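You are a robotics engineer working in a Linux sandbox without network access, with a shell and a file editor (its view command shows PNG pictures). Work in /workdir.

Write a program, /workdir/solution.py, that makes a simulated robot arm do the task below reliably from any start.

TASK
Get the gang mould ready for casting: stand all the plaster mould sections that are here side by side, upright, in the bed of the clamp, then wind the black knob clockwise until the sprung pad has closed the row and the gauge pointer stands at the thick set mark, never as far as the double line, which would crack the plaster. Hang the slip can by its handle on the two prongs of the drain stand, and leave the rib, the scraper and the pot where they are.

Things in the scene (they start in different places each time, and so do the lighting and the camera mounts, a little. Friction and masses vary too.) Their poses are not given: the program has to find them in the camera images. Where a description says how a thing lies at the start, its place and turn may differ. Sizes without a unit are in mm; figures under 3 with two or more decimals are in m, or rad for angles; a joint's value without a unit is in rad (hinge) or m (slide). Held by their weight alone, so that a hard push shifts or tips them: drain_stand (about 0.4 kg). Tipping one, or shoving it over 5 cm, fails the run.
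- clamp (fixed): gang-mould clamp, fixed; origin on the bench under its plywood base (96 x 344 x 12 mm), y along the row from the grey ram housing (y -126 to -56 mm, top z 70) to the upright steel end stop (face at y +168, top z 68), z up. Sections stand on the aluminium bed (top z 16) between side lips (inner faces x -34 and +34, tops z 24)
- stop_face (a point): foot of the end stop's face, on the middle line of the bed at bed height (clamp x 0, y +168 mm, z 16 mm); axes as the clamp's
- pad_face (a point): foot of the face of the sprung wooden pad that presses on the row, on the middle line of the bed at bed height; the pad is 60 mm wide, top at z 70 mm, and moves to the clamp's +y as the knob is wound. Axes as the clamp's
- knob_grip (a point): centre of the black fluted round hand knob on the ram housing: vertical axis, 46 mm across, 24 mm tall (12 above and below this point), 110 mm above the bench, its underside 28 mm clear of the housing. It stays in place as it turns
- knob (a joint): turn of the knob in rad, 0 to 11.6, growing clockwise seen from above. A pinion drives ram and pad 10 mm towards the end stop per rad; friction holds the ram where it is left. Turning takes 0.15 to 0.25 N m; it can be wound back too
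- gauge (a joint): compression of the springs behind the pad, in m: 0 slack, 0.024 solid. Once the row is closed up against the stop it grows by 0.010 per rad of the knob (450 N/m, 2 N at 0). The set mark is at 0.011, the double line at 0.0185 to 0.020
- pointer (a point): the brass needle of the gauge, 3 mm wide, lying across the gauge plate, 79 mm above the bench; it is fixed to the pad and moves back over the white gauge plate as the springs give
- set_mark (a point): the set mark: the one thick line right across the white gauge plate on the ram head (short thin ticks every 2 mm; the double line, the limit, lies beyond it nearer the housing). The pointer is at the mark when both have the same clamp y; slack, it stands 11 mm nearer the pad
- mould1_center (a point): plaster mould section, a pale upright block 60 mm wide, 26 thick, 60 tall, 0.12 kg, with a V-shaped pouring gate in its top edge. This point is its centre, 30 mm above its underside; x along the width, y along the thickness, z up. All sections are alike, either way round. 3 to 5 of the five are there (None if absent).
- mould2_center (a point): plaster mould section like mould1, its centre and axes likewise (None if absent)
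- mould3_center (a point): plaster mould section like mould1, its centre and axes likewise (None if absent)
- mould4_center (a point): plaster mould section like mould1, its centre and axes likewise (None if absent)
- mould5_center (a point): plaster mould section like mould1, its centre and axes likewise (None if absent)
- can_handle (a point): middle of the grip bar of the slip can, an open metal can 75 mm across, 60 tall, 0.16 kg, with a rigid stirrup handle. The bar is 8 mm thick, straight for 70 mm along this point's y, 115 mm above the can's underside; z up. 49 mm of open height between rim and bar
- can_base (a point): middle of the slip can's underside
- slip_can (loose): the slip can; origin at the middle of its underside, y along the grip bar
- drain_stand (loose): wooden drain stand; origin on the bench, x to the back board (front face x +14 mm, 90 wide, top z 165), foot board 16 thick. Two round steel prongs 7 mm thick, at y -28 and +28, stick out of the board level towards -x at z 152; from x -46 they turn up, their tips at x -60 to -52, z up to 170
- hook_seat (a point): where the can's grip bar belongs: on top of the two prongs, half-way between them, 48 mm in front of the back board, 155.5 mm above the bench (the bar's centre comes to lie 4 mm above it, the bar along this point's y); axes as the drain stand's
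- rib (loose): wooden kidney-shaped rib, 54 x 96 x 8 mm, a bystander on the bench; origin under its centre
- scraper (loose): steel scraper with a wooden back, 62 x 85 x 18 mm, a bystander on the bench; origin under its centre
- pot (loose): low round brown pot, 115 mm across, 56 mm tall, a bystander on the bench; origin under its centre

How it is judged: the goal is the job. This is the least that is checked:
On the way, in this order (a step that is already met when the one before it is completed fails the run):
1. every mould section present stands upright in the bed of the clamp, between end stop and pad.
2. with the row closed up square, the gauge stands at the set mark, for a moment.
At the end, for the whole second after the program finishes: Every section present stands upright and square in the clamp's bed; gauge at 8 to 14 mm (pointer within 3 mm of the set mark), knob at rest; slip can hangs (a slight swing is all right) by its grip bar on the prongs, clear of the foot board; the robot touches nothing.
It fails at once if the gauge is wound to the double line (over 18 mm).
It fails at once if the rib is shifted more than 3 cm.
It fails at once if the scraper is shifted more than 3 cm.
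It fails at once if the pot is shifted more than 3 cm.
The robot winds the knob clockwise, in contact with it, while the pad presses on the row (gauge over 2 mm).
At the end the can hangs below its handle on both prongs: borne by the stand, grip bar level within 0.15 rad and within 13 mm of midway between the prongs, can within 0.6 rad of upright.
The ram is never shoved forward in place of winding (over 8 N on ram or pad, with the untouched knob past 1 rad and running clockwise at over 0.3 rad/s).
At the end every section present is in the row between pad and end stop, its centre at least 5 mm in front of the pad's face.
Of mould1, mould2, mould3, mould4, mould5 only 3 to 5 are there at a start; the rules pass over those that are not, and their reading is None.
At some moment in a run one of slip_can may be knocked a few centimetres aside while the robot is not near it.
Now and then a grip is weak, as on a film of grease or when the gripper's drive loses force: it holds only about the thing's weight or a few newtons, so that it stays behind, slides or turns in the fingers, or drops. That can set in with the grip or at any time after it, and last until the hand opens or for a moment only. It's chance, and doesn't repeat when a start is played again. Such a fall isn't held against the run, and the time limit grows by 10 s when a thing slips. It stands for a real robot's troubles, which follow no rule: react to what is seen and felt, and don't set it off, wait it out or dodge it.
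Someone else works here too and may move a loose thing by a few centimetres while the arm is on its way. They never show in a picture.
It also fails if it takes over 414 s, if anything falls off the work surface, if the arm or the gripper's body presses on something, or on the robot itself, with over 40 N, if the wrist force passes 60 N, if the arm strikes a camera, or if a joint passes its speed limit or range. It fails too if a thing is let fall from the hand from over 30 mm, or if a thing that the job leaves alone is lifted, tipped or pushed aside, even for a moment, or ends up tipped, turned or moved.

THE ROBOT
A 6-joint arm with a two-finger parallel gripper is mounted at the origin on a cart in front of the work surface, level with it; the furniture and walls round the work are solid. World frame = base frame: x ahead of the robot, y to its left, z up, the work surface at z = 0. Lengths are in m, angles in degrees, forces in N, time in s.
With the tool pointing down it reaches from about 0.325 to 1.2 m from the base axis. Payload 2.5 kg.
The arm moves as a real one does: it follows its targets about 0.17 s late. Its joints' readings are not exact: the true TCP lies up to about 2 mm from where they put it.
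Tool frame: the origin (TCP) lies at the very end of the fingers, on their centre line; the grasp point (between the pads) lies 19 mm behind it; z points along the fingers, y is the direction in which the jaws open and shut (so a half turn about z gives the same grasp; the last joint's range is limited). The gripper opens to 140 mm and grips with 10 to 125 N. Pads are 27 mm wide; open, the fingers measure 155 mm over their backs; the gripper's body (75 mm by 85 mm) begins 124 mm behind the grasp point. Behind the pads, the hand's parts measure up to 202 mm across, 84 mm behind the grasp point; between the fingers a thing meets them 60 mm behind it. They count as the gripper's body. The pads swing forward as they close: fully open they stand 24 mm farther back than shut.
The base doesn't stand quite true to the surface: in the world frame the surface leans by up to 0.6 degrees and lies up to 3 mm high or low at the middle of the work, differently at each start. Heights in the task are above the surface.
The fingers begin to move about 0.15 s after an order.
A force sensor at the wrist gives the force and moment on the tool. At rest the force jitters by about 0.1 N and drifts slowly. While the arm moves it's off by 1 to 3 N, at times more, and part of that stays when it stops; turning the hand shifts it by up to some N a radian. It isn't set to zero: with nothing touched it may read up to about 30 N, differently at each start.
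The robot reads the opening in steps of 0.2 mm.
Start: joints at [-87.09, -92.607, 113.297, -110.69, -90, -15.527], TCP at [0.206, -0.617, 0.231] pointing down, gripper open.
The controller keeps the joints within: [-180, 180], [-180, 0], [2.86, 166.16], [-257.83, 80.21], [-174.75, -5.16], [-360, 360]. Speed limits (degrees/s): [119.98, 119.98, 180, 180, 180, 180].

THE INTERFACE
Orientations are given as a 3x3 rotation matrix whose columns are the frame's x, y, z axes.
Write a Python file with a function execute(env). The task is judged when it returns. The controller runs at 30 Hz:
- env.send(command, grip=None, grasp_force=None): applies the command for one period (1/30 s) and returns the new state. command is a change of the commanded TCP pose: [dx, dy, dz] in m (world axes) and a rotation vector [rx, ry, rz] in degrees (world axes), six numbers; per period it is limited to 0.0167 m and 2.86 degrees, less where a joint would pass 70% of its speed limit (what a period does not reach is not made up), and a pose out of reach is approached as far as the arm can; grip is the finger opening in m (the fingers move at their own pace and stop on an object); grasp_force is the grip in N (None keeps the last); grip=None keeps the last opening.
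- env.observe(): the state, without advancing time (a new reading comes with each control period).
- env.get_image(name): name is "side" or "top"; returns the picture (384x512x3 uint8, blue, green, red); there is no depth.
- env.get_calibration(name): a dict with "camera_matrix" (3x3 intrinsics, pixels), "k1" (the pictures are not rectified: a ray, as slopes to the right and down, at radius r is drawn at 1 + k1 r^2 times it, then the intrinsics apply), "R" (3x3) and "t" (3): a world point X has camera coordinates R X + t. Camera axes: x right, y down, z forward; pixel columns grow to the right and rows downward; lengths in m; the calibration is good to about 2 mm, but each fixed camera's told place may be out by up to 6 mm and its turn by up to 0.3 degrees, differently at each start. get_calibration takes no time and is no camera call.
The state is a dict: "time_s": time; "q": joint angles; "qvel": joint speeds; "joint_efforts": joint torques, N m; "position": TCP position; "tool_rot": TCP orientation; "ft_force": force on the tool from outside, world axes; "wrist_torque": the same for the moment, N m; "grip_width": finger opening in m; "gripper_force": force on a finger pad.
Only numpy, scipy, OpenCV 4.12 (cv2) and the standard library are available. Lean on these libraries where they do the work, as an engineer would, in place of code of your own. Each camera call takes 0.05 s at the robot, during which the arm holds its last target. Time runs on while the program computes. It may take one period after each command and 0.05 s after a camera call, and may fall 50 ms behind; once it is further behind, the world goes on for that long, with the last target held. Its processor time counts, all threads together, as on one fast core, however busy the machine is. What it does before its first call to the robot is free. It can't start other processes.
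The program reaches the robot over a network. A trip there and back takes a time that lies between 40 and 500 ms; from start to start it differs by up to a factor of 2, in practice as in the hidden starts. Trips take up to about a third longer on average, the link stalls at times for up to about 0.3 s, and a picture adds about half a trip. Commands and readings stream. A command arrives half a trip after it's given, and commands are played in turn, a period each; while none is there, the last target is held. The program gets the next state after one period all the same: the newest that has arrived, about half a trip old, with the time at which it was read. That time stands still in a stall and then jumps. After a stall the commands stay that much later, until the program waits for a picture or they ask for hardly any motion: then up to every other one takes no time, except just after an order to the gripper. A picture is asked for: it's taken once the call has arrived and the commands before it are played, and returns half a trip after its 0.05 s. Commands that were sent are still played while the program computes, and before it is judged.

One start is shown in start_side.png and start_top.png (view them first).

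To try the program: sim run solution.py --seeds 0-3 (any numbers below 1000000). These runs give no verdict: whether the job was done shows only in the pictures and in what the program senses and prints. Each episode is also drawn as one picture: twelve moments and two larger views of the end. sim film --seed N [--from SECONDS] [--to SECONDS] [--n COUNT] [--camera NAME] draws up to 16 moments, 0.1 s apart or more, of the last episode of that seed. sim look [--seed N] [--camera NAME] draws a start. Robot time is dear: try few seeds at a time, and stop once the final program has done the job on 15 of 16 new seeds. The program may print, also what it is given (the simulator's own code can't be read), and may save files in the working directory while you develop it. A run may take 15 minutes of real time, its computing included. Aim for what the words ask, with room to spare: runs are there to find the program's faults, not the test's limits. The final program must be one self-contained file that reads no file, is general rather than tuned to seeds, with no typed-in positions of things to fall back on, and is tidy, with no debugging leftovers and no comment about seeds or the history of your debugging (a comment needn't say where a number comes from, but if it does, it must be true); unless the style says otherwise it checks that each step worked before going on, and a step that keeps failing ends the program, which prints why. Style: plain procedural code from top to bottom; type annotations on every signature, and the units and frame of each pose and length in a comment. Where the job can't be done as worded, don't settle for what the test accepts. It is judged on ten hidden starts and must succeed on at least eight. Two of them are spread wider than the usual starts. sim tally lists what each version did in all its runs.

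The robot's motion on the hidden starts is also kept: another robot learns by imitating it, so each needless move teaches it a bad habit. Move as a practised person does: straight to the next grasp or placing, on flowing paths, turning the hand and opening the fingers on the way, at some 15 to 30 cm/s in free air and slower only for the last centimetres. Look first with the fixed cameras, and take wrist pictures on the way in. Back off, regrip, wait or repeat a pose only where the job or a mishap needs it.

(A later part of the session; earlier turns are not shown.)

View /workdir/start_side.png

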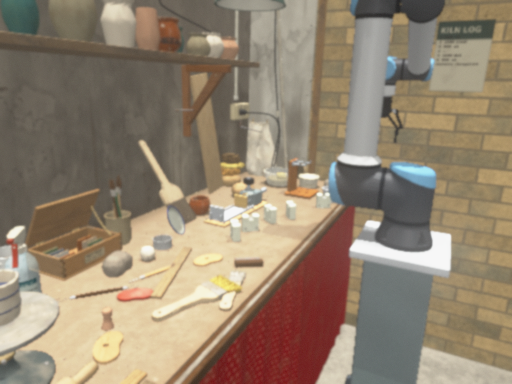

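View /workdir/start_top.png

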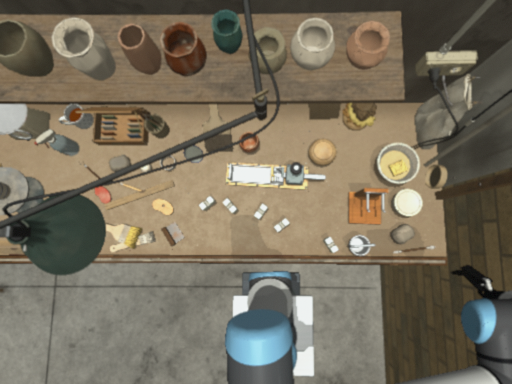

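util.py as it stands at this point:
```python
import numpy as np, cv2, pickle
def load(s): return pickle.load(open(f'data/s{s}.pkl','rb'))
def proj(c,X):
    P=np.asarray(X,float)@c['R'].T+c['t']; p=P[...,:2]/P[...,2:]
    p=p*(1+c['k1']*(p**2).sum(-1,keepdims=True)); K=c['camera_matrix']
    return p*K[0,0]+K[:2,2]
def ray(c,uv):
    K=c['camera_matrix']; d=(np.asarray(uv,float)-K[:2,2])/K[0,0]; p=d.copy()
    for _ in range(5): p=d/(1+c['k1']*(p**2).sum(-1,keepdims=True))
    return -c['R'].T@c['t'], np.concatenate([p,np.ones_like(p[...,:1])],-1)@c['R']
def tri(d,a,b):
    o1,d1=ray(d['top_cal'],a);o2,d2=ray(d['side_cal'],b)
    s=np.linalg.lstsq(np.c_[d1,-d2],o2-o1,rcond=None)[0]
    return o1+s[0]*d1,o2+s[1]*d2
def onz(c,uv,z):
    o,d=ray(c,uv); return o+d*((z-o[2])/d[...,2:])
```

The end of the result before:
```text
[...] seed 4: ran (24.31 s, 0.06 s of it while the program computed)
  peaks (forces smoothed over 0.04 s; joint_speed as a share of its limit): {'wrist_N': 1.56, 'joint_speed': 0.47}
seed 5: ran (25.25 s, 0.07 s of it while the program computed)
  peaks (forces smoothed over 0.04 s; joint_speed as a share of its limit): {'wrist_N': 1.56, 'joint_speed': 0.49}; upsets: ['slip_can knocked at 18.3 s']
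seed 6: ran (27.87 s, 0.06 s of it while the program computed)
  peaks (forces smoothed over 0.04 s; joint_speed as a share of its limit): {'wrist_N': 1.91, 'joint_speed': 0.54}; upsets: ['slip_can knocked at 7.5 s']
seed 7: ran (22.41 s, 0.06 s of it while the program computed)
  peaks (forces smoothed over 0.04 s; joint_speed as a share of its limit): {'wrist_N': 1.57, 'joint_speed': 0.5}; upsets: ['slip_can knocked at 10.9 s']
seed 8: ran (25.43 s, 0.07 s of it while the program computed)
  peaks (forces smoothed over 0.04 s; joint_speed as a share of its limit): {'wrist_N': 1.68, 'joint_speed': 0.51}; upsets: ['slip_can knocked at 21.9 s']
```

```bash
cd /workdir; python3 -c "
from util import *
np.set_printoptions(precision=3,suppress=True,linewidth=200)
for s,t in ((2,8.1),(3,3.3),(5,18.3),(6,7.5),(7,10.9),(8,21.9)):
  log,pics,S,K,T=pickle.load(open(f'data/e{s}.pkl','rb'))
  print(s,np.array(S)[:,:2].tolist(),K[:2],[round(d['s']['time_s'],1) for d in pics])
  for dt in (-.6,-.3,0,.3):
    st=min(log,key=lambda l:abs(l[3]['time_s']-t-dt))[3];p=st['position']
    print('  ',round(st['time_s'],2),p,np.array([np.linalg.norm(p+[0,0,.019]-q[:3]-[0,0,.03]) for q in S+[K]]))
rows=[]
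for s in (2,3):
  log,pics,S,K,T=pickle.load(open(f'data/e{s}.pkl','rb'))
  for n,sl in (('top',np.s_[130:280,150:400]),('side',np.s_[130:280,150:400])):
    ims=[cv2.resize(d[n][sl],None,fx=2,fy=2,interpolation=cv2.INTER_CUBIC) for d in pics[:4]+pics[-4:]]
    rows+=[np.hstack(ims[:4])]+([np.hstack(ims[4:])] if s==3 else [])
cv2.imwrite('m.png',np.vstack(rows))
"
```

View /workdir/m.png

```text
2 [[0.5509999999999999, -0.2], [0.488, -0.137], [0.482, 0.016000000000000014], [0.41300000000000003, 0.235], [0.497, 0.32500000000000007]] [ 0.419 -0.257] [1.5, 6.9, 9.4, 12.6, 15.8, 18.9, 24.7, 28.1]
   7.52 [ 0.551 -0.2    0.1  ] [0.089 0.126 0.244 0.465 0.535 0.169]
   7.72 [ 0.546 -0.195  0.1  ] [0.089 0.121 0.238 0.459 0.53  0.167]
   7.72 [ 0.546 -0.195  0.1  ] [0.089 0.121 0.238 0.459 0.53  0.167]
   7.72 [ 0.546 -0.195  0.1  ] [0.089 0.121 0.238 0.459 0.53  0.167]
3 [[0.518, -0.254], [0.464, -0.10999999999999999], [0.41600000000000004, 0.09399999999999997], [0.449, 0.21100000000000008], [0.371, 0.31900000000000006]] [ 0.359 -0.35 ] [1.1, 6.2, 9.6, 12.5, 14.9, 17.5, 23.8, 26.4]
   2.71 [ 0.261 -0.51   0.223] [0.42  0.496 0.658 0.775 0.863 0.283]
   2.98 [ 0.295 -0.444  0.218] [0.359 0.427 0.589 0.704 0.794 0.236]
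   3.31 [ 0.338 -0.361  0.212] [0.29  0.345 0.503 0.616 0.71  0.203]
   3.62 [ 0.375 -0.289  0.207] [0.245 0.28  0.432 0.542 0.639 0.206]
5 [[0.476, -0.14], [0.506, -0.052999999999999936], [0.43100000000000005, 0.09699999999999998], [0.43400000000000005, 0.16600000000000004]] [ 0.368 -0.356] [1.3, 6.8, 9.4, 12.8, 14.9, 20.3, 23.4]
   17.71 [ 0.484 -0.131  0.2  ] [0.189 0.206 0.301 0.356 0.316]
   18.0 [ 0.446 -0.205  0.2  ] [0.202 0.25  0.357 0.417 0.254]
   18.28 [ 0.412 -0.272  0.2  ] [0.239 0.304 0.415 0.478 0.211]
   18.6 [ 0.382 -0.328  0.2  ] [0.283 0.356 0.468 0.532 0.192]
6 [[0.38, -0.236], [0.5, -0.16099999999999998], [0.485, 0.05800000000000005], [0.42500000000000004, 0.17500000000000004], [0.509, 0.32800000000000007]] [ 0.404 -0.356] [0.9, 6.4, 8.7, 11.6, 14.0, 17.1, 23.3, 26.1]
   6.9 [ 0.381 -0.236  0.1  ] [0.089 0.167 0.324 0.423 0.585 0.151]
   7.2 [ 0.4   -0.224  0.1  ] [0.092 0.148 0.308 0.409 0.57  0.159]
   7.38 [ 0.431 -0.205  0.1  ] [0.108 0.121 0.283 0.39  0.546 0.178]
   7.38 [ 0.431 -0.205  0.1  ] [0.108 0.121 0.283 0.39  0.546 0.178]
7 [[0.458, -0.08599999999999997], [0.467, 0.03400000000000003], [0.401, 0.277]] [ 0.35  -0.308] [1.3, 6.3, 8.9, 12.2, 17.9, 20.7]
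   10.29 [0.445 0.118 0.1  ] [0.223 0.124 0.187 0.445]
   10.57 [0.428 0.181 0.1  ] [0.283 0.176 0.134 0.503]
   10.82 [0.415 0.226 0.1  ] [0.327 0.218 0.104 0.545]
   10.82 [0.415 0.226 0.1  ] [0.327 0.218 0.104 0.545]
8 [[0.458, -0.03200000000000003], [0.539, 0.11499999999999999], [0.494, 0.256]] [ 0.443 -0.416] [1.6, 7.4, 10.9, 13.9, 20.2, 23.5]
   21.27 [ 0.443 -0.416  0.161] [0.413 0.56  0.69  0.15 ]
   21.58 [ 0.446 -0.414  0.198] [0.425 0.568 0.697 0.187]
   21.82 [ 0.471 -0.391  0.2  ] [0.406 0.545 0.675 0.193]
   21.82 [ 0.471 -0.391  0.2  ] [0.406 0.545 0.675 0.193]
```

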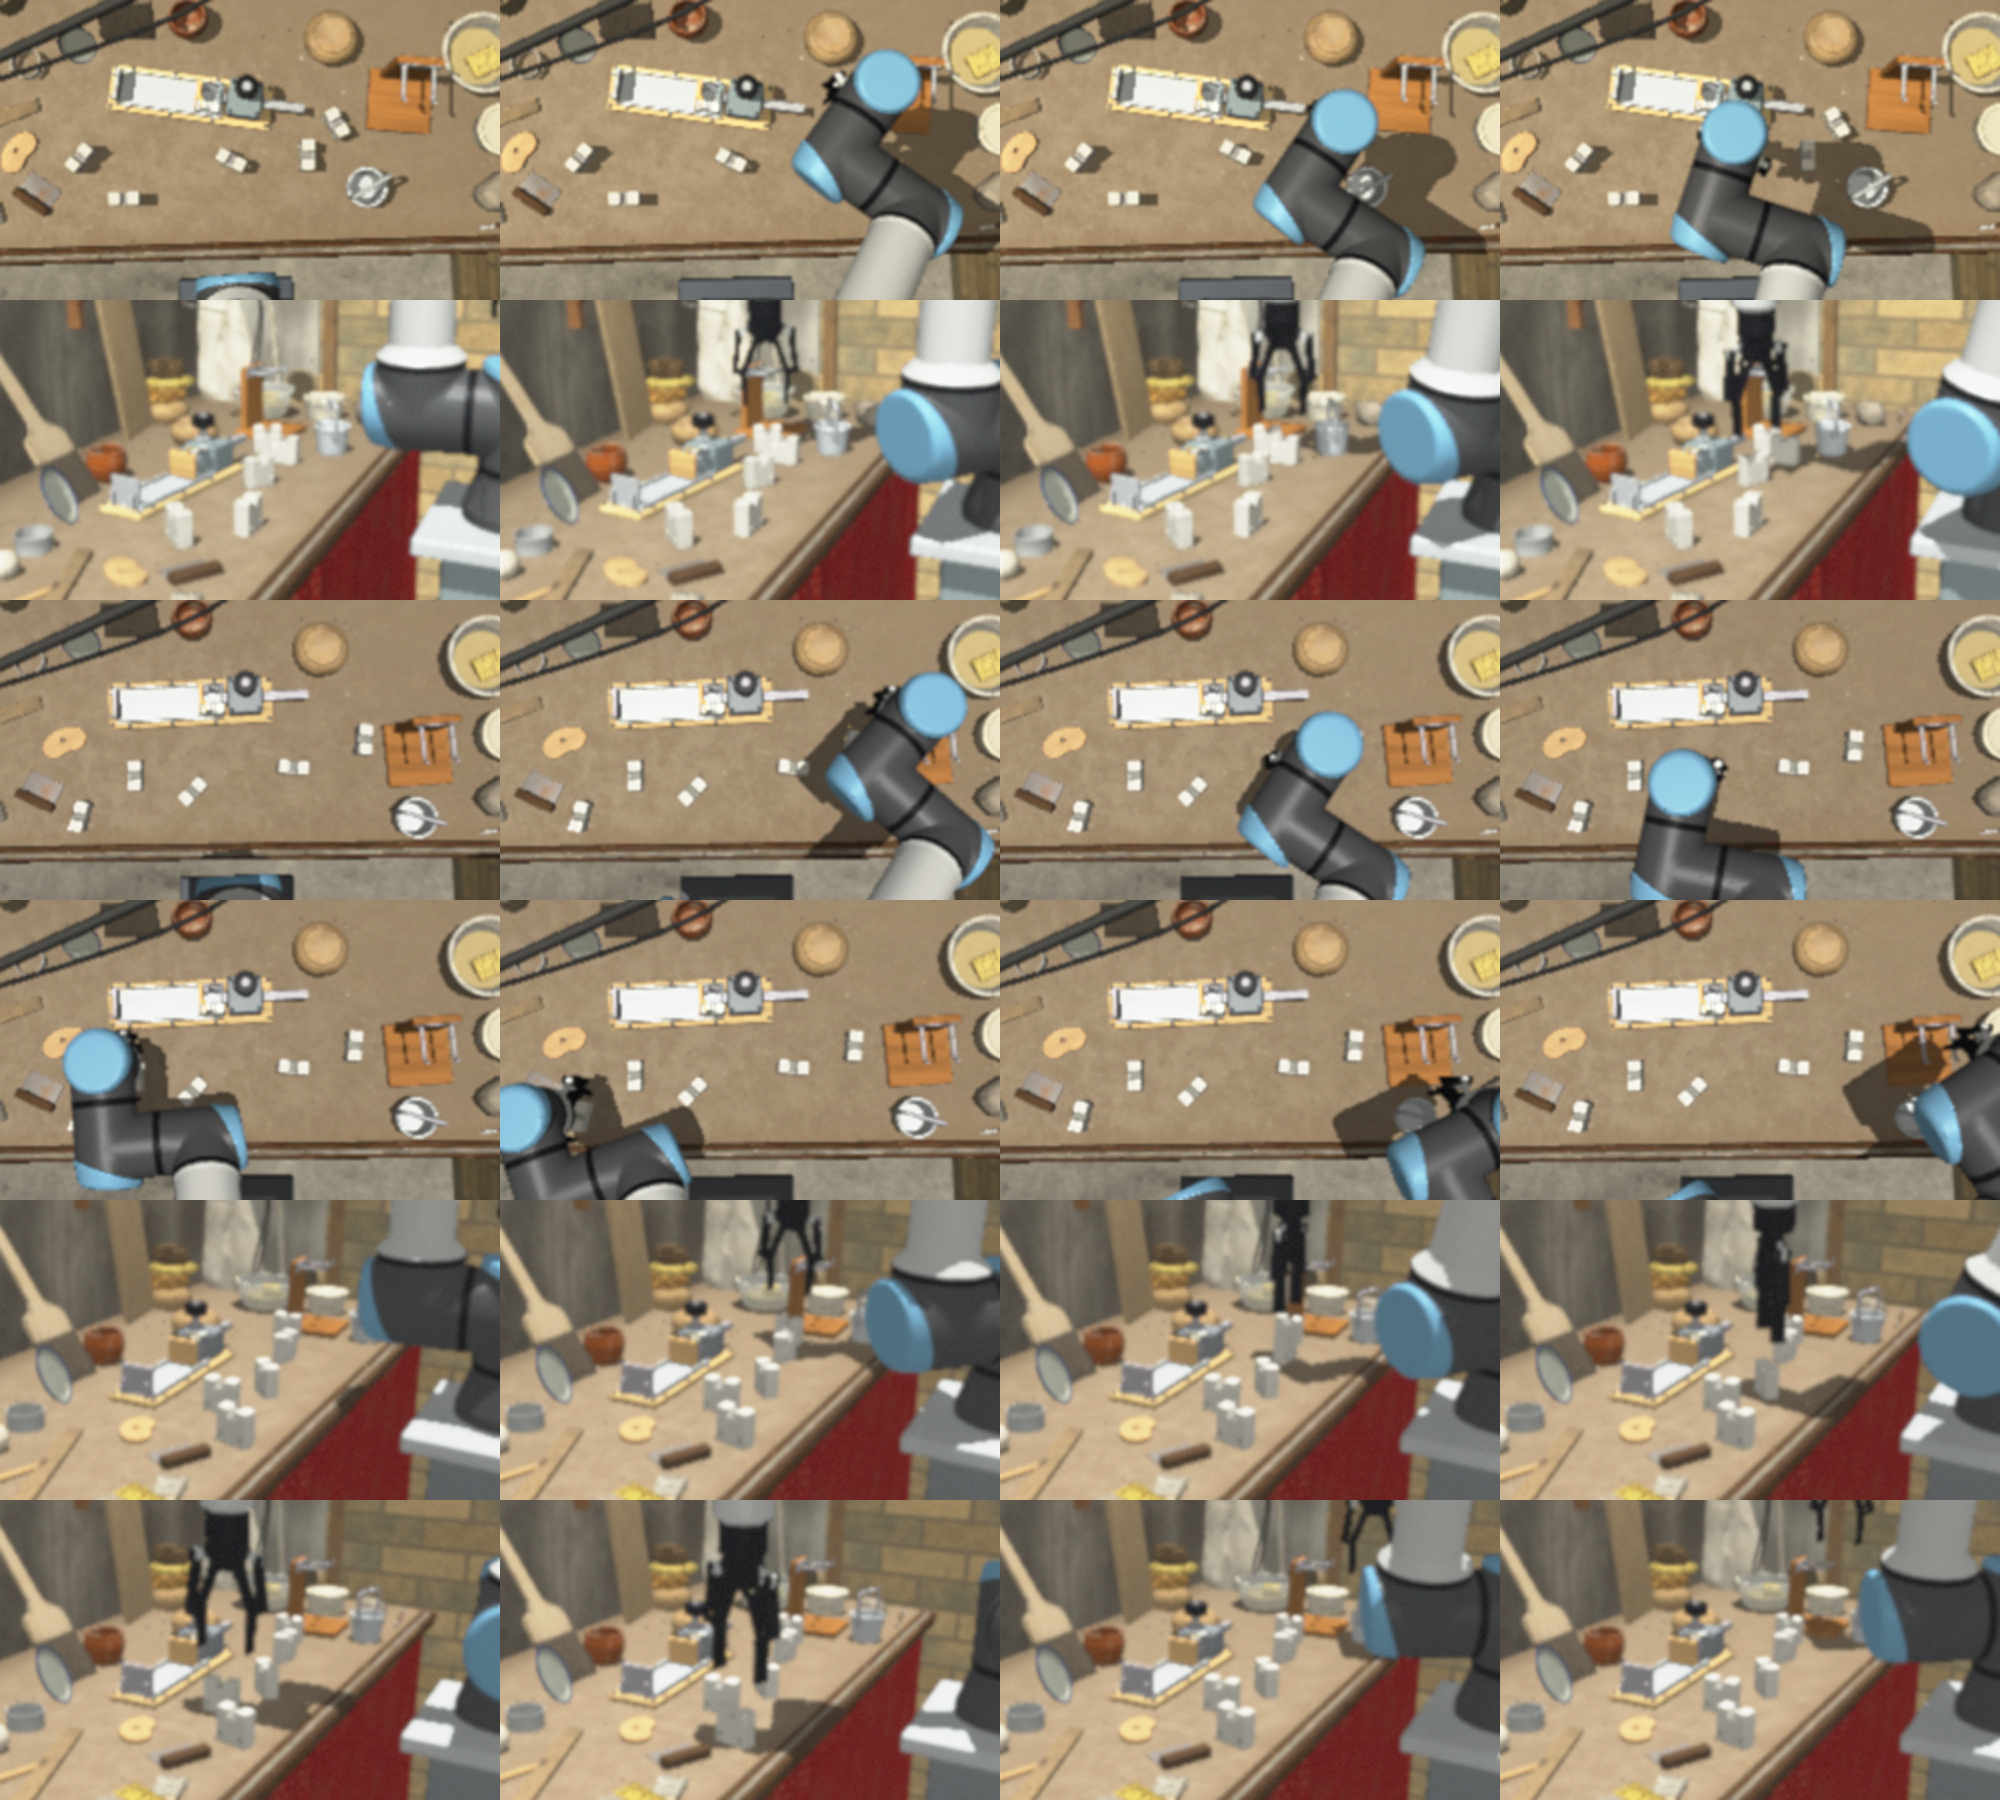

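```bash
cd /workdir; mkdir -p src; cat > src/a_vision.py <<'E'
"""Load and wind the gang-mould clamp, then hang the slip can on the drain stand.

Things are found by fitting drawn solid models to the pictures. The cameras and the lie of the bench
are calibrated against the robot's own hand on the way to the first section.

Conventions: lengths are in m and angles in rad, except that shapes and the points on them are in mm.
  pose of a thing: [x, y, z, yaw]; x, y and yaw in the world frame, z above the bench.
  pose of the hand: [x, y, z, yaw, pitch]; the TCP in the world frame, yaw the direction in which the
      jaws move (not wrapped, so it also tells the last joint's turn), pitch the lean about that
      direction (0 is pointing straight down).
  pixel: (column, row).
"""
from typing import Any, Callable, Optional, Sequence

import cv2
import numpy as np
from scipy.ndimage import convolve1d
from scipy.optimize import least_squares
from scipy.spatial import cKDTree
from scipy.spatial.transform import Rotation

Array = np.ndarray
Faces = list[tuple[str, Array]]  # (name of its colour, corners in mm, anticlockwise from outside)

MM = 0.001
UP = np.array([0.0, 0.0, 1.0])

# The things, in mm, each in its own frame.
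WIDTH, THICK, TALL = 60.0, 26.0, 60.0  # of a mould section
STOP_Y, BED_Z, LIP_Z = 168.0, 16.0, 24.0  # clamp: face of the end stop, tops of bed and lips
KNOB = np.array([18.2, -91.4, 110.0])  # clamp: centre of the knob
RAM_PER_RAD, SET_MARK = 10.0, 11.0  # the ram's travel per rad of the knob; the gauge's target
BAR_Z = 115.0  # can: centre of the grip bar
SEAT = np.array([-34.0, 0.0, 159.5])  # stand: centre of the grip bar when the can hangs

# The part of the bench that is searched: x from, x to, y from, y to, in m in the world frame.
WORK_AREA = (0.26, 0.84, -0.60, 0.50)
FINE = 5  # drawn samples per pixel, each way
BLUR = 0.85  # of the pictures, in pixels


# ---------------------------------------------------------------- shapes

def loft(name: str, low: Array, high: Array, smooth: bool = False) -> Faces:
    """Sides, bottom and top of the solid between two rings of points (mm, the shape's frame)."""
    count = len(low)
    sides = [(f"{name} side {0 if smooth else i}", np.array([low[i - 1], low[i], high[i], high[i - 1]]))
             for i in range(count)]
    return sides + [(f"{name} bottom", low[::-1]), (f"{name} top", high)]


def box(name: str, x0: float, x1: float, y0: float, y1: float, z0: float, z1: float) -> Faces:
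    """A box between the given bounds (mm, the shape's frame)."""
    ring = np.array([[x0, y0, 0], [x1, y0, 0], [x1, y1, 0], [x0, y1, 0]], float)
    return loft(name, ring + z0 * UP, ring + z1 * UP)


def circle(x: float, y: float, z: float, radius: float, count: int = 16) -> Array:
    """A level ring of points (mm, the shape's frame)."""
    angle = np.arange(count) * 2 * np.pi / count
    return np.c_[x + radius * np.cos(angle), y + radius * np.sin(angle), np.full(count, z)]


def drum(name: str, x: float, y: float, radius: float, z0: float, z1: float) -> Faces:
    """An upright cylinder (mm, the shape's frame)."""
    return loft(name, circle(x, y, z0, radius), circle(x, y, z1, radius), smooth=True)


def slab(name: str, outline: Sequence, half: float) -> Faces:
    """An anticlockwise (x, z) outline drawn out from y = -half to +half (mm, the shape's frame)."""
    ring = np.insert(np.array(outline, float), 1, 0, axis=1)
    return loft(name, ring + [0, half, 0], ring - [0, half, 0])


def pack(faces: Faces) -> dict:
    """A shape: its faces in drawing order, hindmost first, with all their corners (mm) in one array."""
    names = list(dict.fromkeys(name for name, _ in faces))
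    ends = np.cumsum([len(corners) for _, corners in faces])
    return {"points": np.vstack([corners for _, corners in faces]), "starts": np.r_[0, ends[:-1]], "ends": ends,
            "colours": np.array([names.index(name) for name, _ in faces]), "names": names}


def section_shape() -> dict:
    """A mould section (mm; origin under its centre, x along the width, y along the thickness)."""
    outline = [(10, 60), (3, 46), (-3, 46), (-10, 60), (-30, 60), (-30, 0), (30, 0), (30, 60)]
    faces = slab("section", outline, THICK / 2)
    return pack(faces[1:4] + faces[:1] + faces[4:])


def clamp_shape(ram: float, gauge: float = 0.0) -> dict:
    """The clamp (mm, clamp frame). ram is the y of the pad's face with slack springs; gauge their compression."""
    pad, head = ram - gauge, ram - 53
    return pack(
        box("base", -48, 48, -151, 193, 0, 12) + box("ram", -9, 9, ram - 222.5, -126, 42, 56)
        + box("housing", -32, 37.7, -126, -56, 12, 70) + box("bed", -38, 38, -46, STOP_Y, 12, BED_Z)
        + box("lip", 34, 38, -46, STOP_Y, BED_Z, LIP_Z) + box("ram", -9, 9, -56, head, 42, 56)
        + box("head", -30, 30, head, head + 8, 18, 70) + box("spring", 12, 26, head + 8, pad - 11, 36, 52)
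        + box("spring", -26, -12, head + 8, pad - 11, 36, 52) + box("pad", -30, 30, pad - 11, pad, 18, 70)
        + box("lip", -38, -34, -46, STOP_Y, BED_Z, LIP_Z) + box("plate", -35, -15, head + 1, ram - 4, 74, 77)
        + box("stop", -31.5, 31.5, STOP_Y, STOP_Y + 7.5, 12, 68) + drum("stem", *KNOB[:2], 8, 70, 98)
        + drum("knob", *KNOB[:2], 23.5, 98, 122) + [("hub", circle(*KNOB[:2], 123, 9.7))])


def stand_shape() -> dict:
    """The drain stand (mm, stand frame)."""
    faces = (box("foot", -92, 32, -63.5, 63.5, 0, 16) + box("board", 14, 28, -45, 45, 16, 165)
             + box("plate", 11, 14, -36, 36, 142, 162))
    for y in (-28, 28):
        faces += box("prong", -50, 11, y - 3, y + 3, 149, 155) + box("prong", -59, -50, y - 3, y + 3, 151, 168)
    return pack(faces)


def can_shape() -> dict:
    """The slip can (mm; origin under its middle, y along the grip bar)."""
    lip, brim = circle(0, 0, 60, 34.5), circle(0, 0, 60, 37.5)
    faces = ([("floor", circle(0, 0, 4, 35))] + loft("inside", lip, circle(0, 0, 4, 33), smooth=True)[:-2]
             + loft("outside", circle(0, 0, 0, 36), brim, smooth=True)[:-1] + loft("rim", brim, lip, smooth=True)[:-2])
    for y in (-41, 41):
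        faces += box("leg", -3, 3, y - 3, y + 3, 50, 112)
    return pack(faces + box("bar", -3.5, 3.5, -42, 42, BAR_Z - 3.5, BAR_Z + 3.5))


def tips_back(opening: float) -> float:
    """How far (mm) the finger tips stand behind the TCP at an opening (mm): they swing on 100 mm links."""
    return 100 - np.sqrt(100 ** 2 - (opening / 2 - 5) ** 2)


HG = dict(t=7.5, pw=12, h1=64, h2=77, bo=22, i0=7, i1=18, it=4, iw=14, o0=24, o1=60, ot=3.5, ow=13, k0=153, k1=172, ko=62, kw=10, bx=33, by=20, bz=143, br=37, bh=190)


def hand_shape(opening: float) -> dict:
    """The gripper at an opening (mm; origin at the TCP, x the way the jaws move, z towards the wrist)."""
    g = type("G", (), HG)
    x, z = opening / 2, tips_back(opening)
    knuckle = box("grey", g.bx, g.ko, -g.kw, g.kw, g.k0, g.k1)
    finger = (box("pad", x, x + g.t, -g.pw, g.pw, z, z + g.h1) + box("heel", x, x + g.bo, -g.pw, g.pw, z + g.h1, z + g.h2)
              + slab("inner", [(x + g.i0 - g.it, z + 72), (x + g.i0 + g.it, z + 72), (g.i1 + g.it, 155), (g.i1 - g.it, 155)], g.iw)
              + slab("outer", [(x + g.o0 - g.ot, z + 70), (x + g.o0 + g.ot, z + 70), (g.o1 + g.ot, 168), (g.o1 - g.ot, 168)], g.ow))
    body = box("palm", -g.bx, g.bx, -g.by, g.by, g.bz, g.bh) + drum("neck", 0, 0, g.br, g.bh, 260)
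    mirror = np.array([-1, -1, 1])
    black = body + finger + [(name, corners * mirror) for name, corners in finger]
    grey = knuckle + [(name, corners * mirror) for name, corners in knuckle]
    return pack([("black", corners) for _, corners in black] + [("grey", corners) for _, corners in grey])


CG = dict(r0=46, z0=389, s0=.28, r1=42, z1=408, s1=.06, x0=0, x1=0)


def cap_shape() -> dict:
    """The slanted blue cap on the wrist, with the hand pointing down (mm; origin at the TCP, x along the arm)."""
    g = type("G", (), CG)
    low, high = circle(g.x0, 0, g.z0, g.r0, 24), circle(g.x1, 0, g.z1, g.r1, 24)
    low[:, 2] -= g.s0 * low[:, 0]
    high[:, 2] -= g.s1 * high[:, 0]
    return pack(loft("cap", low, high, smooth=True))


SECTION, STAND, CAN = section_shape(), stand_shape(), can_shape()


# ---------------------------------------------------------------- frames and cameras

def turn(yaw: float) -> Array:
    """The matrix of a turn (rad) about the vertical."""
    cos, sin = np.cos(yaw), np.sin(yaw)
    return np.array([[cos, -sin, 0], [sin, cos, 0], [0, 0, 1]])


def wrap_half(angle: float) -> float:
    """The smallest angle (rad) that differs from this one by whole half turns."""
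    return (angle + np.pi / 2) % np.pi - np.pi / 2


def bench_z(bench: Array, points: Array) -> Array:
    """The bench's world z (m) under world points; bench is (z at the middle of the work, x slope, y slope)."""
    return bench[0] + (points[..., :2] - [0.5, 0.0]) @ bench[1:]


def to_world(scene: dict, pose: Array, local: Sequence) -> Array:
    """World points (m) of points (mm) given in the frame of a thing on the leaning bench."""
    points = np.asarray(local, float) * MM @ turn(pose[3]).T + pose[:3]
    lean = points[..., 2:] * np.r_[-scene["bench"][1:], 0]
    return points + lean + bench_z(scene["bench"], points)[..., None] * UP


def to_local(pose: Array, points: Array) -> Array:
    """Points (m; world x and y, z above the bench) in the frame of a thing (mm)."""
    return (points - pose[:3]) @ turn(pose[3]) / MM


def pose_on(pose: Array, local: Sequence) -> Array:
    """The pose of something that stands at a point (mm) of another thing's frame, turned like it."""
    return np.r_[pose[:3] + turn(pose[3]) @ np.asarray(local, float) * MM, pose[3]]


def placed(scene: dict, shape: dict, pose: Array) -> dict:
    """A shape at a pose on the bench, its points in the world frame (m)."""
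    return {**shape, "points": to_world(scene, pose, shape["points"])}


def eye(camera: dict) -> Array:
    """The camera's place (m, world frame)."""
    return -camera["R"].T @ camera["t"]


def project(camera: dict, points: Array) -> Array:
    """The pixels of world points (m)."""
    seen = points @ camera["R"].T + camera["t"]
    slope = seen[..., :2] / seen[..., 2:]
    slope = slope * (1 + camera["k1"] * (slope ** 2).sum(-1, keepdims=True))
    return slope * camera["camera_matrix"].diagonal()[:2] + camera["camera_matrix"][:2, 2]


def unproject(camera: dict, bench: Array, pixels: Array, heights: Array) -> Array:
    """The world points (m) seen at pixels that lie at given heights (m) above the bench."""
    slopes = cv2.undistortPoints(pixels.reshape(-1, 1, 2), camera["camera_matrix"], np.array([camera["k1"], 0, 0, 0]))
    rays = np.c_[slopes.reshape(-1, 2), np.ones(len(pixels))] @ camera["R"]
    origin = eye(camera)
    along = (bench_z(bench, origin) + heights - origin[2]) / (rays[:, 2] - rays[:, :2] @ bench[1:])
    return origin + along[:, None] * rays


def arm_heading(hand: Array) -> float:
    """The first joint's angle (rad) for a hand pose that points down: the TCP is 174 mm left of the arm's plane."""
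    return np.arctan2(hand[1], hand[0]) - np.arcsin(0.174 / np.hypot(hand[0], hand[1]))


def arm_balls(hand: Array, opening: Optional[float]) -> Array:
    """Balls (x, y, z, radius; m, world frame) that fill the arm at a hand pose that points down.

    The gripper is included at the opening (mm), or left out if that is None.
    """
    out, left, _ = turn(arm_heading(hand)).T
    tcp, jaw = hand[:3], turn(hand[3])[:, 0]
    wrist, shoulder = tcp + 0.36 * UP, 0.18 * UP
    forearm = wrist - 0.12 * out - 0.135 * left
    limbs = [(tcp + 0.275 * UP, wrist + 0.025 * UP, 0.051), (wrist, wrist - 0.15 * out, 0.051),
             (wrist - 0.12 * out, forearm - 0.025 * left, 0.051), (forearm, forearm - 0.25 * out + 0.13 * UP, 0.048),
             (shoulder, shoulder + 0.2 * left, 0.1), (shoulder + 0.176 * left, 0.5 * UP + 0.176 * left, 0.085)]
    if opening is not None:
        limbs.append((tcp + 0.17 * UP, tcp + 0.25 * UP, 0.043))
        for side in (jaw, -jaw):
            pad = tcp + (opening / 2 + 4) * MM * side
            limbs += [(pad + 0.012 * UP, pad + 0.07 * UP, 0.016),
                      (pad + 0.012 * side + 0.08 * UP, tcp + 0.05 * side + 0.165 * UP, 0.024)]
    return np.vstack([np.linspace([*start, radius], [*end, radius], 7) for start, end, radius in limbs])


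def view_margin(camera: dict, balls: Array, points: Array) -> float:
    """By how much (m) the lines of sight to world points (m) miss the balls; negative if one is hidden."""
    rays = points - eye(camera)
    rays /= np.linalg.norm(rays, axis=1, keepdims=True)
    offsets = balls[:, :3] - eye(camera)
    misses = np.sqrt(np.maximum((offsets ** 2).sum(1)[:, None] - (offsets @ rays.T) ** 2, 0))
    return float((misses - balls[:, 3:]).min())


def balls_mask(camera: dict, balls: Array) -> Array:
    """The pixels that balls (m, world frame) cover."""
    mask = np.zeros((384, 512), np.uint8)
    radii = balls[:, 3] * camera["camera_matrix"][0, 0] / (balls[:, :3] @ camera["R"][2] + camera["t"][2])
    for centre, radius in zip(project(camera, balls[:, :3]), radii):
        cv2.circle(mask, (round(centre[0]), round(centre[1])), round(radius + 1), 1, -1)
    return mask > 0


# ---------------------------------------------------------------- fitting shapes to pictures

def make_shot(camera: dict, image: Array, balls: Array) -> dict:
    """Prepare a picture taken with the arm's balls (m, world frame) in the way.

    Shadows change the bench's brightness but hardly its hue, so "colour" plays down whatever is a
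    multiple of the bench's colour, and "paleness" is the log ratio of blue to red against the bench's.
    """
    raw, hidden = image.astype(np.float32), balls_mask(camera, balls)
    grid = np.stack(np.meshgrid(np.arange(0.34, 0.7, 0.02), np.arange(-0.3, 0.4, 0.02), 0), -1).reshape(-1, 3)
    columns, rows = project(camera, grid).astype(int).T
    bench = np.median(raw[rows, columns][~hidden[rows, columns]], axis=0)
    weights = 3 * (np.eye(3) - 0.78 * np.outer(bench, bench) / (bench @ bench))
    paleness = np.log((raw[..., 0] + 4) / (raw[..., 2] + 4) * (bench[2] + 4) / (bench[0] + 4))
    return {"camera": camera, "raw": raw, "colour": cv2.transform(raw, weights), "hidden": hidden,
            "paleness": np.where(hidden, 0, paleness).astype(np.float32)}


def window(camera: dict, solids: list[dict], margin: int) -> tuple[slice, slice]:
    """The rows and columns of the picture round placed shapes, with a margin in pixels."""
    pixels = project(camera, np.vstack([solid["points"] for solid in solids]))
    low = np.clip(pixels.min(0) - margin, 0, [508, 380]).astype(int)
    high = np.clip(pixels.max(0) + margin + 2, low + 4, [512, 384]).astype(int)
    return slice(low[1], high[1]), slice(low[0], high[0])


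def render(camera: dict, solids: list[dict], area: tuple[slice, slice]) -> Array:
    """Each colour's share of every pixel of a window, for placed shapes; the background's share comes first."""
    height, width = area[0].stop - area[0].start, area[1].stop - area[1].start
    canvas = np.zeros((height * FINE, width * FINE), np.uint8)
    count = 1
    for solid in solids:
        starts, ends = solid["starts"], solid["ends"]
        spots = (project(camera, solid["points"]) - [area[1].start, area[0].start] + 0.5) * FINE - 0.5
        after = np.arange(1, len(spots) + 1)
        after[ends - 1] = starts
        facing = np.add.reduceat(spots[:, 0] * spots[after, 1] - spots[:, 1] * spots[after, 0], starts) < 0
        corners = np.round(spots * 16).astype(np.int32)
        for i in np.flatnonzero(facing):
            cv2.fillPoly(canvas, [corners[starts[i]:ends[i]]], int(count + solid["colours"][i]), shift=4)
        count += len(solid["names"])
    used = np.union1d([0], np.flatnonzero(cv2.calcHist([canvas], [0], None, [256], [0, 256])))
    ranks = np.searchsorted(used, np.arange(256)).astype(np.uint8)
    cells = ((np.arange(height * FINE) // FINE * width)[:, None] + np.arange(width * FINE) // FINE) * len(used)
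    counts = np.bincount((cells + cv2.LUT(canvas, ranks)).ravel(), minlength=height * width * len(used))
    shares = counts.reshape(height, width, -1).astype(np.float32) / FINE ** 2
    return cv2.GaussianBlur(shares, (5, 5), BLUR).reshape(height, width, -1)


def covering(shot: dict, solids: list[dict]) -> dict:
    """The shot with the pixels of some placed shapes counted as hidden too."""
    hidden = shot["hidden"].copy()
    for solid in solids:
        area = window(shot["camera"], [solid], 3)
        hidden[area] |= render(shot["camera"], [solid], area)[..., 0] < 0.9
    return {**shot, "hidden": hidden}


def backdrop(patch: Array, free: Array) -> Array:
    """A guess at what lies behind a thing: the colours of the free pixels round it, spread inwards."""
    stack = np.dstack([patch, np.ones(free.shape, np.float32)]) * free[..., None]
    spread = cv2.GaussianBlur(stack, (0, 0), 1.2) + 1e-3 * cv2.GaussianBlur(stack, (0, 0), 4) + 1e-7 * stack.mean((0, 1))
    return spread[..., :3] / np.maximum(spread[..., 3:], 1e-12)


def unexplained(pixels: Array, shares: Array, behind: Array) -> Array:
    """What is left of the pixels once every face has been given the colour that suits them best."""
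    rest, faces = pixels - shares[:, :1] * behind, shares[:, 1:]
    colours = np.linalg.solve(faces.T @ faces + 0.02 * np.eye(faces.shape[1]), faces.T @ rest + 0.02 * pixels.mean(0))
    return (rest - faces @ colours).ravel().astype(float)


def comparer(shot: dict, solids: list[dict]) -> tuple[Callable[[list[dict]], Array], float]:
    """A function that gives the misfit of placed shapes in the pixels these ones cover, and those pixels' variance."""
    camera = shot["camera"]
    area = window(camera, solids, 6)
    patch, visible = shot["colour"][area], ~shot["hidden"][area]
    inside = render(camera, solids, area)[..., 0] < 0.9
    mask = (cv2.dilate(inside.astype(np.uint8), np.ones((3, 3), np.uint8)) > 0) & visible
    if mask.sum() < 30:
        return lambda _: np.ones(1), 1.0
    behind = shot["empty"][area] if "empty" in shot else backdrop(patch, visible & ~inside)
    pixels, behind = patch[mask], behind[mask]
    return lambda trial: unexplained(pixels, render(camera, trial, area)[mask], behind), float(pixels.var(0).mean())


def fit(shot: dict, build: Callable[[Array], list[dict]], start: Sequence, steps: Sequence,
        rounds: int = 2) -> tuple[Array, float]:
    """Adjust the numbers from which build() places shapes until they match the shot.

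    steps are changes of those numbers worth about a third of a pixel. Returns the numbers and the
    share of the pixels' variance that the shapes explain.
    """
    values, steps = np.array(start, float), np.array(steps, float)
    origin = np.full(len(values), 3.0)  # least_squares takes its first step's length from the start's size
    for _ in range(rounds):
        misfit, variance = comparer(shot, build(values))

        def residual(trial: Array) -> Array:
            return misfit(build(values + (trial - origin) * steps))

        def jacobian(trial: Array) -> Array:
            return np.stack([(residual(trial + unit) - residual(trial - unit)) / 2 for unit in np.eye(len(trial))], 1)

        result = least_squares(residual, origin, jacobian, loss="soft_l1", f_scale=12, max_nfev=4, xtol=0.03, ftol=0.01)
        values = values + (result.x - origin) * steps
    return values, 1 - float(np.mean(result.fun ** 2)) / variance


def fit_pose(scene: dict, shot: dict, shape: dict, pose: Array) -> tuple[Array, float]:
    """Refine x, y and yaw of a thing's pose; returns the pose and the quality of the match."""
    reach = np.abs(shape["points"][:, :2]).max()
    values, quality = fit(shot, lambda v: [placed(scene, shape, np.insert(v, 2, pose[2]))],
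                          pose[[0, 1, 3]], [1.2 * MM, 1.2 * MM, 1.5 / reach])
    return np.insert(values, 2, pose[2]), quality


def fit_pixel(shot: dict, solid: dict, point: Array, rounds: int = 2) -> tuple[Array, float]:
    """Slide a placed shape across the picture; returns the pixel of its world point (m), and the match's quality."""
    across = shot["camera"]["R"][:2]
    shift, quality = fit(shot, lambda v: [{**solid, "points": solid["points"] + v @ across}],
                         [0, 0], [1.3 * MM] * 2, rounds)
    return project(shot["camera"], point + shift @ across), quality


def search(shot: dict, limits: tuple[float, float], height: float, rectangles: Sequence, yaws: Sequence,
           count: int) -> list[tuple[Array, float]]:
    """The best few poses, with their scores, of an outline in the top shot's paleness.

    The outline is made of rectangles (x0, x1, y0, y1; mm, the thing's frame), or is a disc if given as
    a radius (mm), and lies at a height (m) above the bench. limits are the paleness outside and inside it.
    """
    cell = 3 * MM
    xs, ys = np.arange(*WORK_AREA[:2], cell), np.arange(*WORK_AREA[2:], cell)
    grid = np.stack(np.meshgrid(xs, ys, height, indexing="ij"), -1)[:, :, 0]
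    plan = cv2.remap(shot["paleness"], project(shot["camera"], grid).astype(np.float32), None, cv2.INTER_LINEAR)
    plan = np.clip((plan - limits[0]) / (limits[1] - limits[0]), 0, 1)
    half = int(np.abs(rectangles).max() / 3) + 4
    offsets = np.stack(np.meshgrid(*[np.arange(-half, half + 1) * 3.0] * 2, indexing="ij"), -1)
    plan = cv2.copyMakeBorder(plan, half, half, half, half, cv2.BORDER_CONSTANT)
    scores = []
    for yaw in yaws:
        x, y = np.moveaxis(offsets @ turn(yaw)[:2, :2], -1, 0)
        if np.ndim(rectangles) == 0:
            outline = np.hypot(x, y) < rectangles
        else:
            outline = np.any([(x >= x0) & (x <= x1) & (y >= y0) & (y <= y1) for x0, x1, y0, y1 in rectangles], axis=0)
        outline = cv2.GaussianBlur(outline.astype(np.float32), (0, 0), 1)
        ring = cv2.dilate(outline, cv2.getStructuringElement(cv2.MORPH_ELLIPSE, (7, 7))) - outline
        scores.append(cv2.matchTemplate(plan, outline / outline.sum() - ring / ring.sum(), cv2.TM_CCORR))
    best, peaks = np.max(scores, axis=0), []
    for _ in range(count):
        i, j = np.unravel_index(best.argmax(), best.shape)
        peaks.append((np.array([xs[i], ys[j], 0, yaws[np.argmax([score[i, j] for score in scores])]]), float(best[i, j])))
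        cv2.circle(best, (int(j), int(i)), 8, -1, -1)
    return peaks

E
cat > t7.py <<'E'
exec(open('src/a_vision.py').read())
from util import load; import time,pickle
np.set_printoptions(precision=2,suppress=True,linewidth=220)
H0=np.array([.2056,-.6166,.231,np.radians(-161.56),0]);scene={'bench':np.zeros(3)};ims=[]
for s in range(24):
    d=load(s);c=d['top_cal'];t=time.process_time();sh=make_shot(c,d['top'],arm_balls(H0,140))
    S=search(sh,(0,.18),.045,[(-32,32,-15,15)],np.radians(np.arange(0,180,10)),7)
    C=search(sh,(0,.25),.03,[(-38,38,-50,176),(-32,44,-128,-56),(-4,14,-215,-126)],np.radians(np.arange(-40,41,2)),1)
    T=search(sh,(-.3,-.6),.016,[(-92,32,-63,63)],np.radians(np.arange(-45,45,5)),1)
    K=search(sh,(.1,.35),.05,39,[0],3);t1=time.process_time()-t
    F=[fit_pose(scene,sh,SECTION,p) for p,_ in S];t2=time.process_time()-t
    x,q=fit(sh,lambda v:[placed(scene,clamp_shape(v[3]),np.insert(v[:3],2,0))],[*C[0][0][[0,1,3]],8],[.0012,.0012,.007,1.3],3)
    x2,q2=fit_pose(scene,sh,STAND,T[0][0]);t3=time.process_time()-t
    print(s,np.array([t1,t2,t3]),np.array([a for _,a in S]),np.array([a for _,a in F]),'C',np.array([C[0][1],q,x[3]]),'T',np.array([T[0][1],q2]),(x2-T[0][0])*[1e3,1e3,0,57],np.array([a for _,a in K]))
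E
export OMP_NUM_THREADS=1 OPENBLAS_NUM_THREADS=1; python3 t7.py
```

```text
0 [0.23 0.33 0.54] [0.64 0.63 0.62 0.62 0.62 0.6  0.58] [0.98 0.96 0.97 0.96 0.82 0.97 0.89] C [ 0.61  0.94 10.11] T [0.69 0.97] [ 1.   -2.31  0.   -1.04] [0.57 0.48 0.46]
1 [0.22 0.32 0.48] [0.67 0.63 0.63 0.61 0.56 0.55 0.55] [0.96 0.97 0.97 0.81 0.92 0.83 0.96] C [0.62 0.92 6.8 ] T [0.69 0.88] [ 5.05 -0.92  0.    2.54] [0.63 0.51 0.46]
2 [0.22 0.32 0.48] [0.65 0.64 0.64 0.61 0.58 0.56 0.53] [0.96 0.96 0.98 0.81 0.88 0.89 0.98] C [0.6  0.85 8.29] T [0.68 0.95] [ 2.95 -3.71  0.   -1.55] [0.62 0.48 0.45]
3 [0.21 0.31 0.49] [0.68 0.68 0.65 0.61 0.59 0.59 0.52] [0.97 0.98 0.97 0.98 0.79 0.97 0.81] C [0.64 0.94 2.19] T [0.68 0.94] [3.66 1.88 0.   3.29] [0.59 0.48 0.48]
4 [0.21 0.31 0.49] [0.66 0.65 0.64 0.63 0.61 0.54 0.49] [0.98 0.97 0.98 0.97 0.78 0.85 0.68] C [0.58 0.95 9.05] T [0.71 0.96] [ 2.75 -2.53  0.    0.45] [0.54 0.49 0.44]
5 [0.2  0.29 0.48] [0.65 0.65 0.65 0.62 0.61 0.6  0.51] [0.97 0.97 0.97 0.97 0.81 0.98 0.92] C [0.51 0.94 2.16] T [0.65 0.95] [ 2.21 -4.07  0.   -1.76] [0.6  0.47 0.47]
6 [0.21 0.31 0.49] [0.68 0.67 0.64 0.63 0.61 0.59 0.5 ] [0.98 0.99 0.97 0.97 0.83 0.98 0.91] C [0.61 0.94 8.03] T [0.63 0.89] [ 4.86 -0.98  0.    0.57] [0.59 0.47 0.44]
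7 [0.23 0.34 0.49] [0.67 0.63 0.62 0.59 0.56 0.52 0.52] [0.98 0.98 0.8  0.98 0.92 0.83 0.89] C [0.64 0.94 7.57] T [0.73 0.94] [ 1.56 -4.01  0.    0.35] [0.62 0.51 0.49]
8 [0.18 0.28 0.39] [0.68 0.62 0.59 0.58 0.53 0.49 0.49] [0.97 0.84 0.97 0.98 0.98 0.92 0.67] C [ 0.52  0.95 10.31] T [0.67 0.97] [ 2.98 -2.66  0.   -0.35] [0.5  0.46 0.44]
9 [0.18 0.28 0.4 ] [0.64 0.63 0.6  0.59 0.59 0.58 0.58] [0.97 0.97 0.85 0.83 0.89 0.97 0.98] C [0.58 0.93 7.63] T [0.71 0.86] [3.99 0.54 0.   2.26] [0.59 0.5  0.47]
10 [0.19 0.28 0.45] [0.68 0.68 0.65 0.64 0.51 0.49 0.48] [0.97 0.97 0.96 0.84 0.83 0.88 0.85] C [0.62 0.94 9.69] T [0.66 0.95] [ 4.06 -3.    0.    1.59] [0.61 0.49 0.46]
11 [0.19 0.3  0.47] [0.65 0.63 0.62 0.6  0.58 0.53 0.49] [0.98 0.97 0.98 0.85 0.98 0.75 0.86] C [0.61 0.88 8.34] T [0.65 0.91] [ 0.52 -3.68  0.   -3.8 ] [0.54 0.47 0.47]
12 [0.18 0.28 0.43] [0.73 0.66 0.65 0.64 0.64 0.63 0.53] [0.97 0.98 0.98 0.96 0.98 0.85 0.82] C [0.6  0.94 4.15] T [0.71 0.96] [ 1.78 -1.84  0.   -2.33] [0.59 0.51 0.47]
13 [0.17 0.26 0.42] [0.68 0.64 0.6  0.59 0.56 0.54 0.51] [0.98 0.98 0.85 0.8  0.98 0.94 0.82] C [0.61 0.95 8.8 ] T [0.65 0.96] [ 3.77 -5.49  0.   -1.59] [0.58 0.49 0.45]
14 [0.17 0.26 0.4 ] [0.64 0.64 0.63 0.62 0.58 0.58 0.58] [0.96 0.94 0.97 0.83 0.88 0.97 0.82] C [ 0.57  0.93 10.69] T [0.68 0.96] [ 3.87 -0.26  0.    3.07] [0.56 0.47 0.43]
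15 [0.18 0.28 0.43] [0.7  0.65 0.64 0.61 0.56 0.52 0.5 ] [0.98 0.98 0.98 0.81 0.89 0.91 0.89] C [0.61 0.94 8.78] T [0.64 0.95] [ 3.7  -3.27  0.   -1.18] [0.59 0.5  0.45]
16 [0.17 0.26 0.43] [0.68 0.64 0.63 0.63 0.62 0.57 0.49] [0.97 0.98 0.97 0.97 0.84 0.97 0.69] C [0.57 0.93 9.03] T [0.63 0.9 ] [ 6.77 -2.85  0.    1.63] [0.62 0.48 0.45]
17 [0.18 0.27 0.44] [0.69 0.67 0.66 0.65 0.62 0.62 0.54] [0.96 0.95 0.97 0.97 0.87 0.98 0.81] C [0.59 0.94 4.89] T [0.53 0.84] [ 3.81 -4.96  0.   -0.86] [0.58 0.47 0.41]
18 [0.2  0.3  0.46] [0.68 0.64 0.63 0.62 0.57 0.52 0.52] [0.97 0.97 0.83 0.98 0.84 0.89 0.78] C [ 0.66  0.95 12.45] T [0.69 0.97] [-0.87 -4.82  0.   -2.43] [0.58 0.51 0.5 ]
19 [0.2  0.3  0.47] [0.68 0.64 0.62 0.59 0.57 0.55 0.53] [0.96 0.96 0.81 0.95 0.95 0.9  0.89] C [0.63 0.95 5.45] T [0.71 0.95] [ 1.98 -1.48  0.   -0.1 ] [0.55 0.5  0.46]
20 [0.2  0.31 0.51] [0.6  0.6  0.59 0.58 0.52 0.48 0.48] [0.97 0.98 0.98 0.84 0.9  0.86 0.92] C [0.59 0.83 7.  ] T [0.5  0.96] [4.44 0.54 0.   2.55] [0.46 0.46 0.42]
21 [0.2  0.29 0.44] [0.68 0.63 0.62 0.59 0.59 0.57 0.54] [0.98 0.96 0.96 0.86 0.77 0.92 0.88] C [ 0.59  0.9  11.8 ] T [0.71 0.93] [ 5.39 -0.31  0.    1.14] [0.53 0.46 0.41]
22 [0.19 0.3  0.45] [0.65 0.63 0.62 0.6  0.51 0.51 0.49] [0.96 0.97 0.97 0.83 0.91 0.88 0.67] C [0.5  0.93 6.41] T [0.7  0.96] [ 2.64 -3.03  0.    0.65] [0.57 0.48 0.45]
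23 [0.2  0.3  0.44] [0.65 0.62 0.61 0.61 0.59 0.56 0.53] [0.97 0.97 0.83 0.98 0.97 0.83 0.98] C [0.6  0.84 8.8 ] T [0.66 0.94] [2.39 0.47 0.   0.55] [0.53 0.49 0.47]
```

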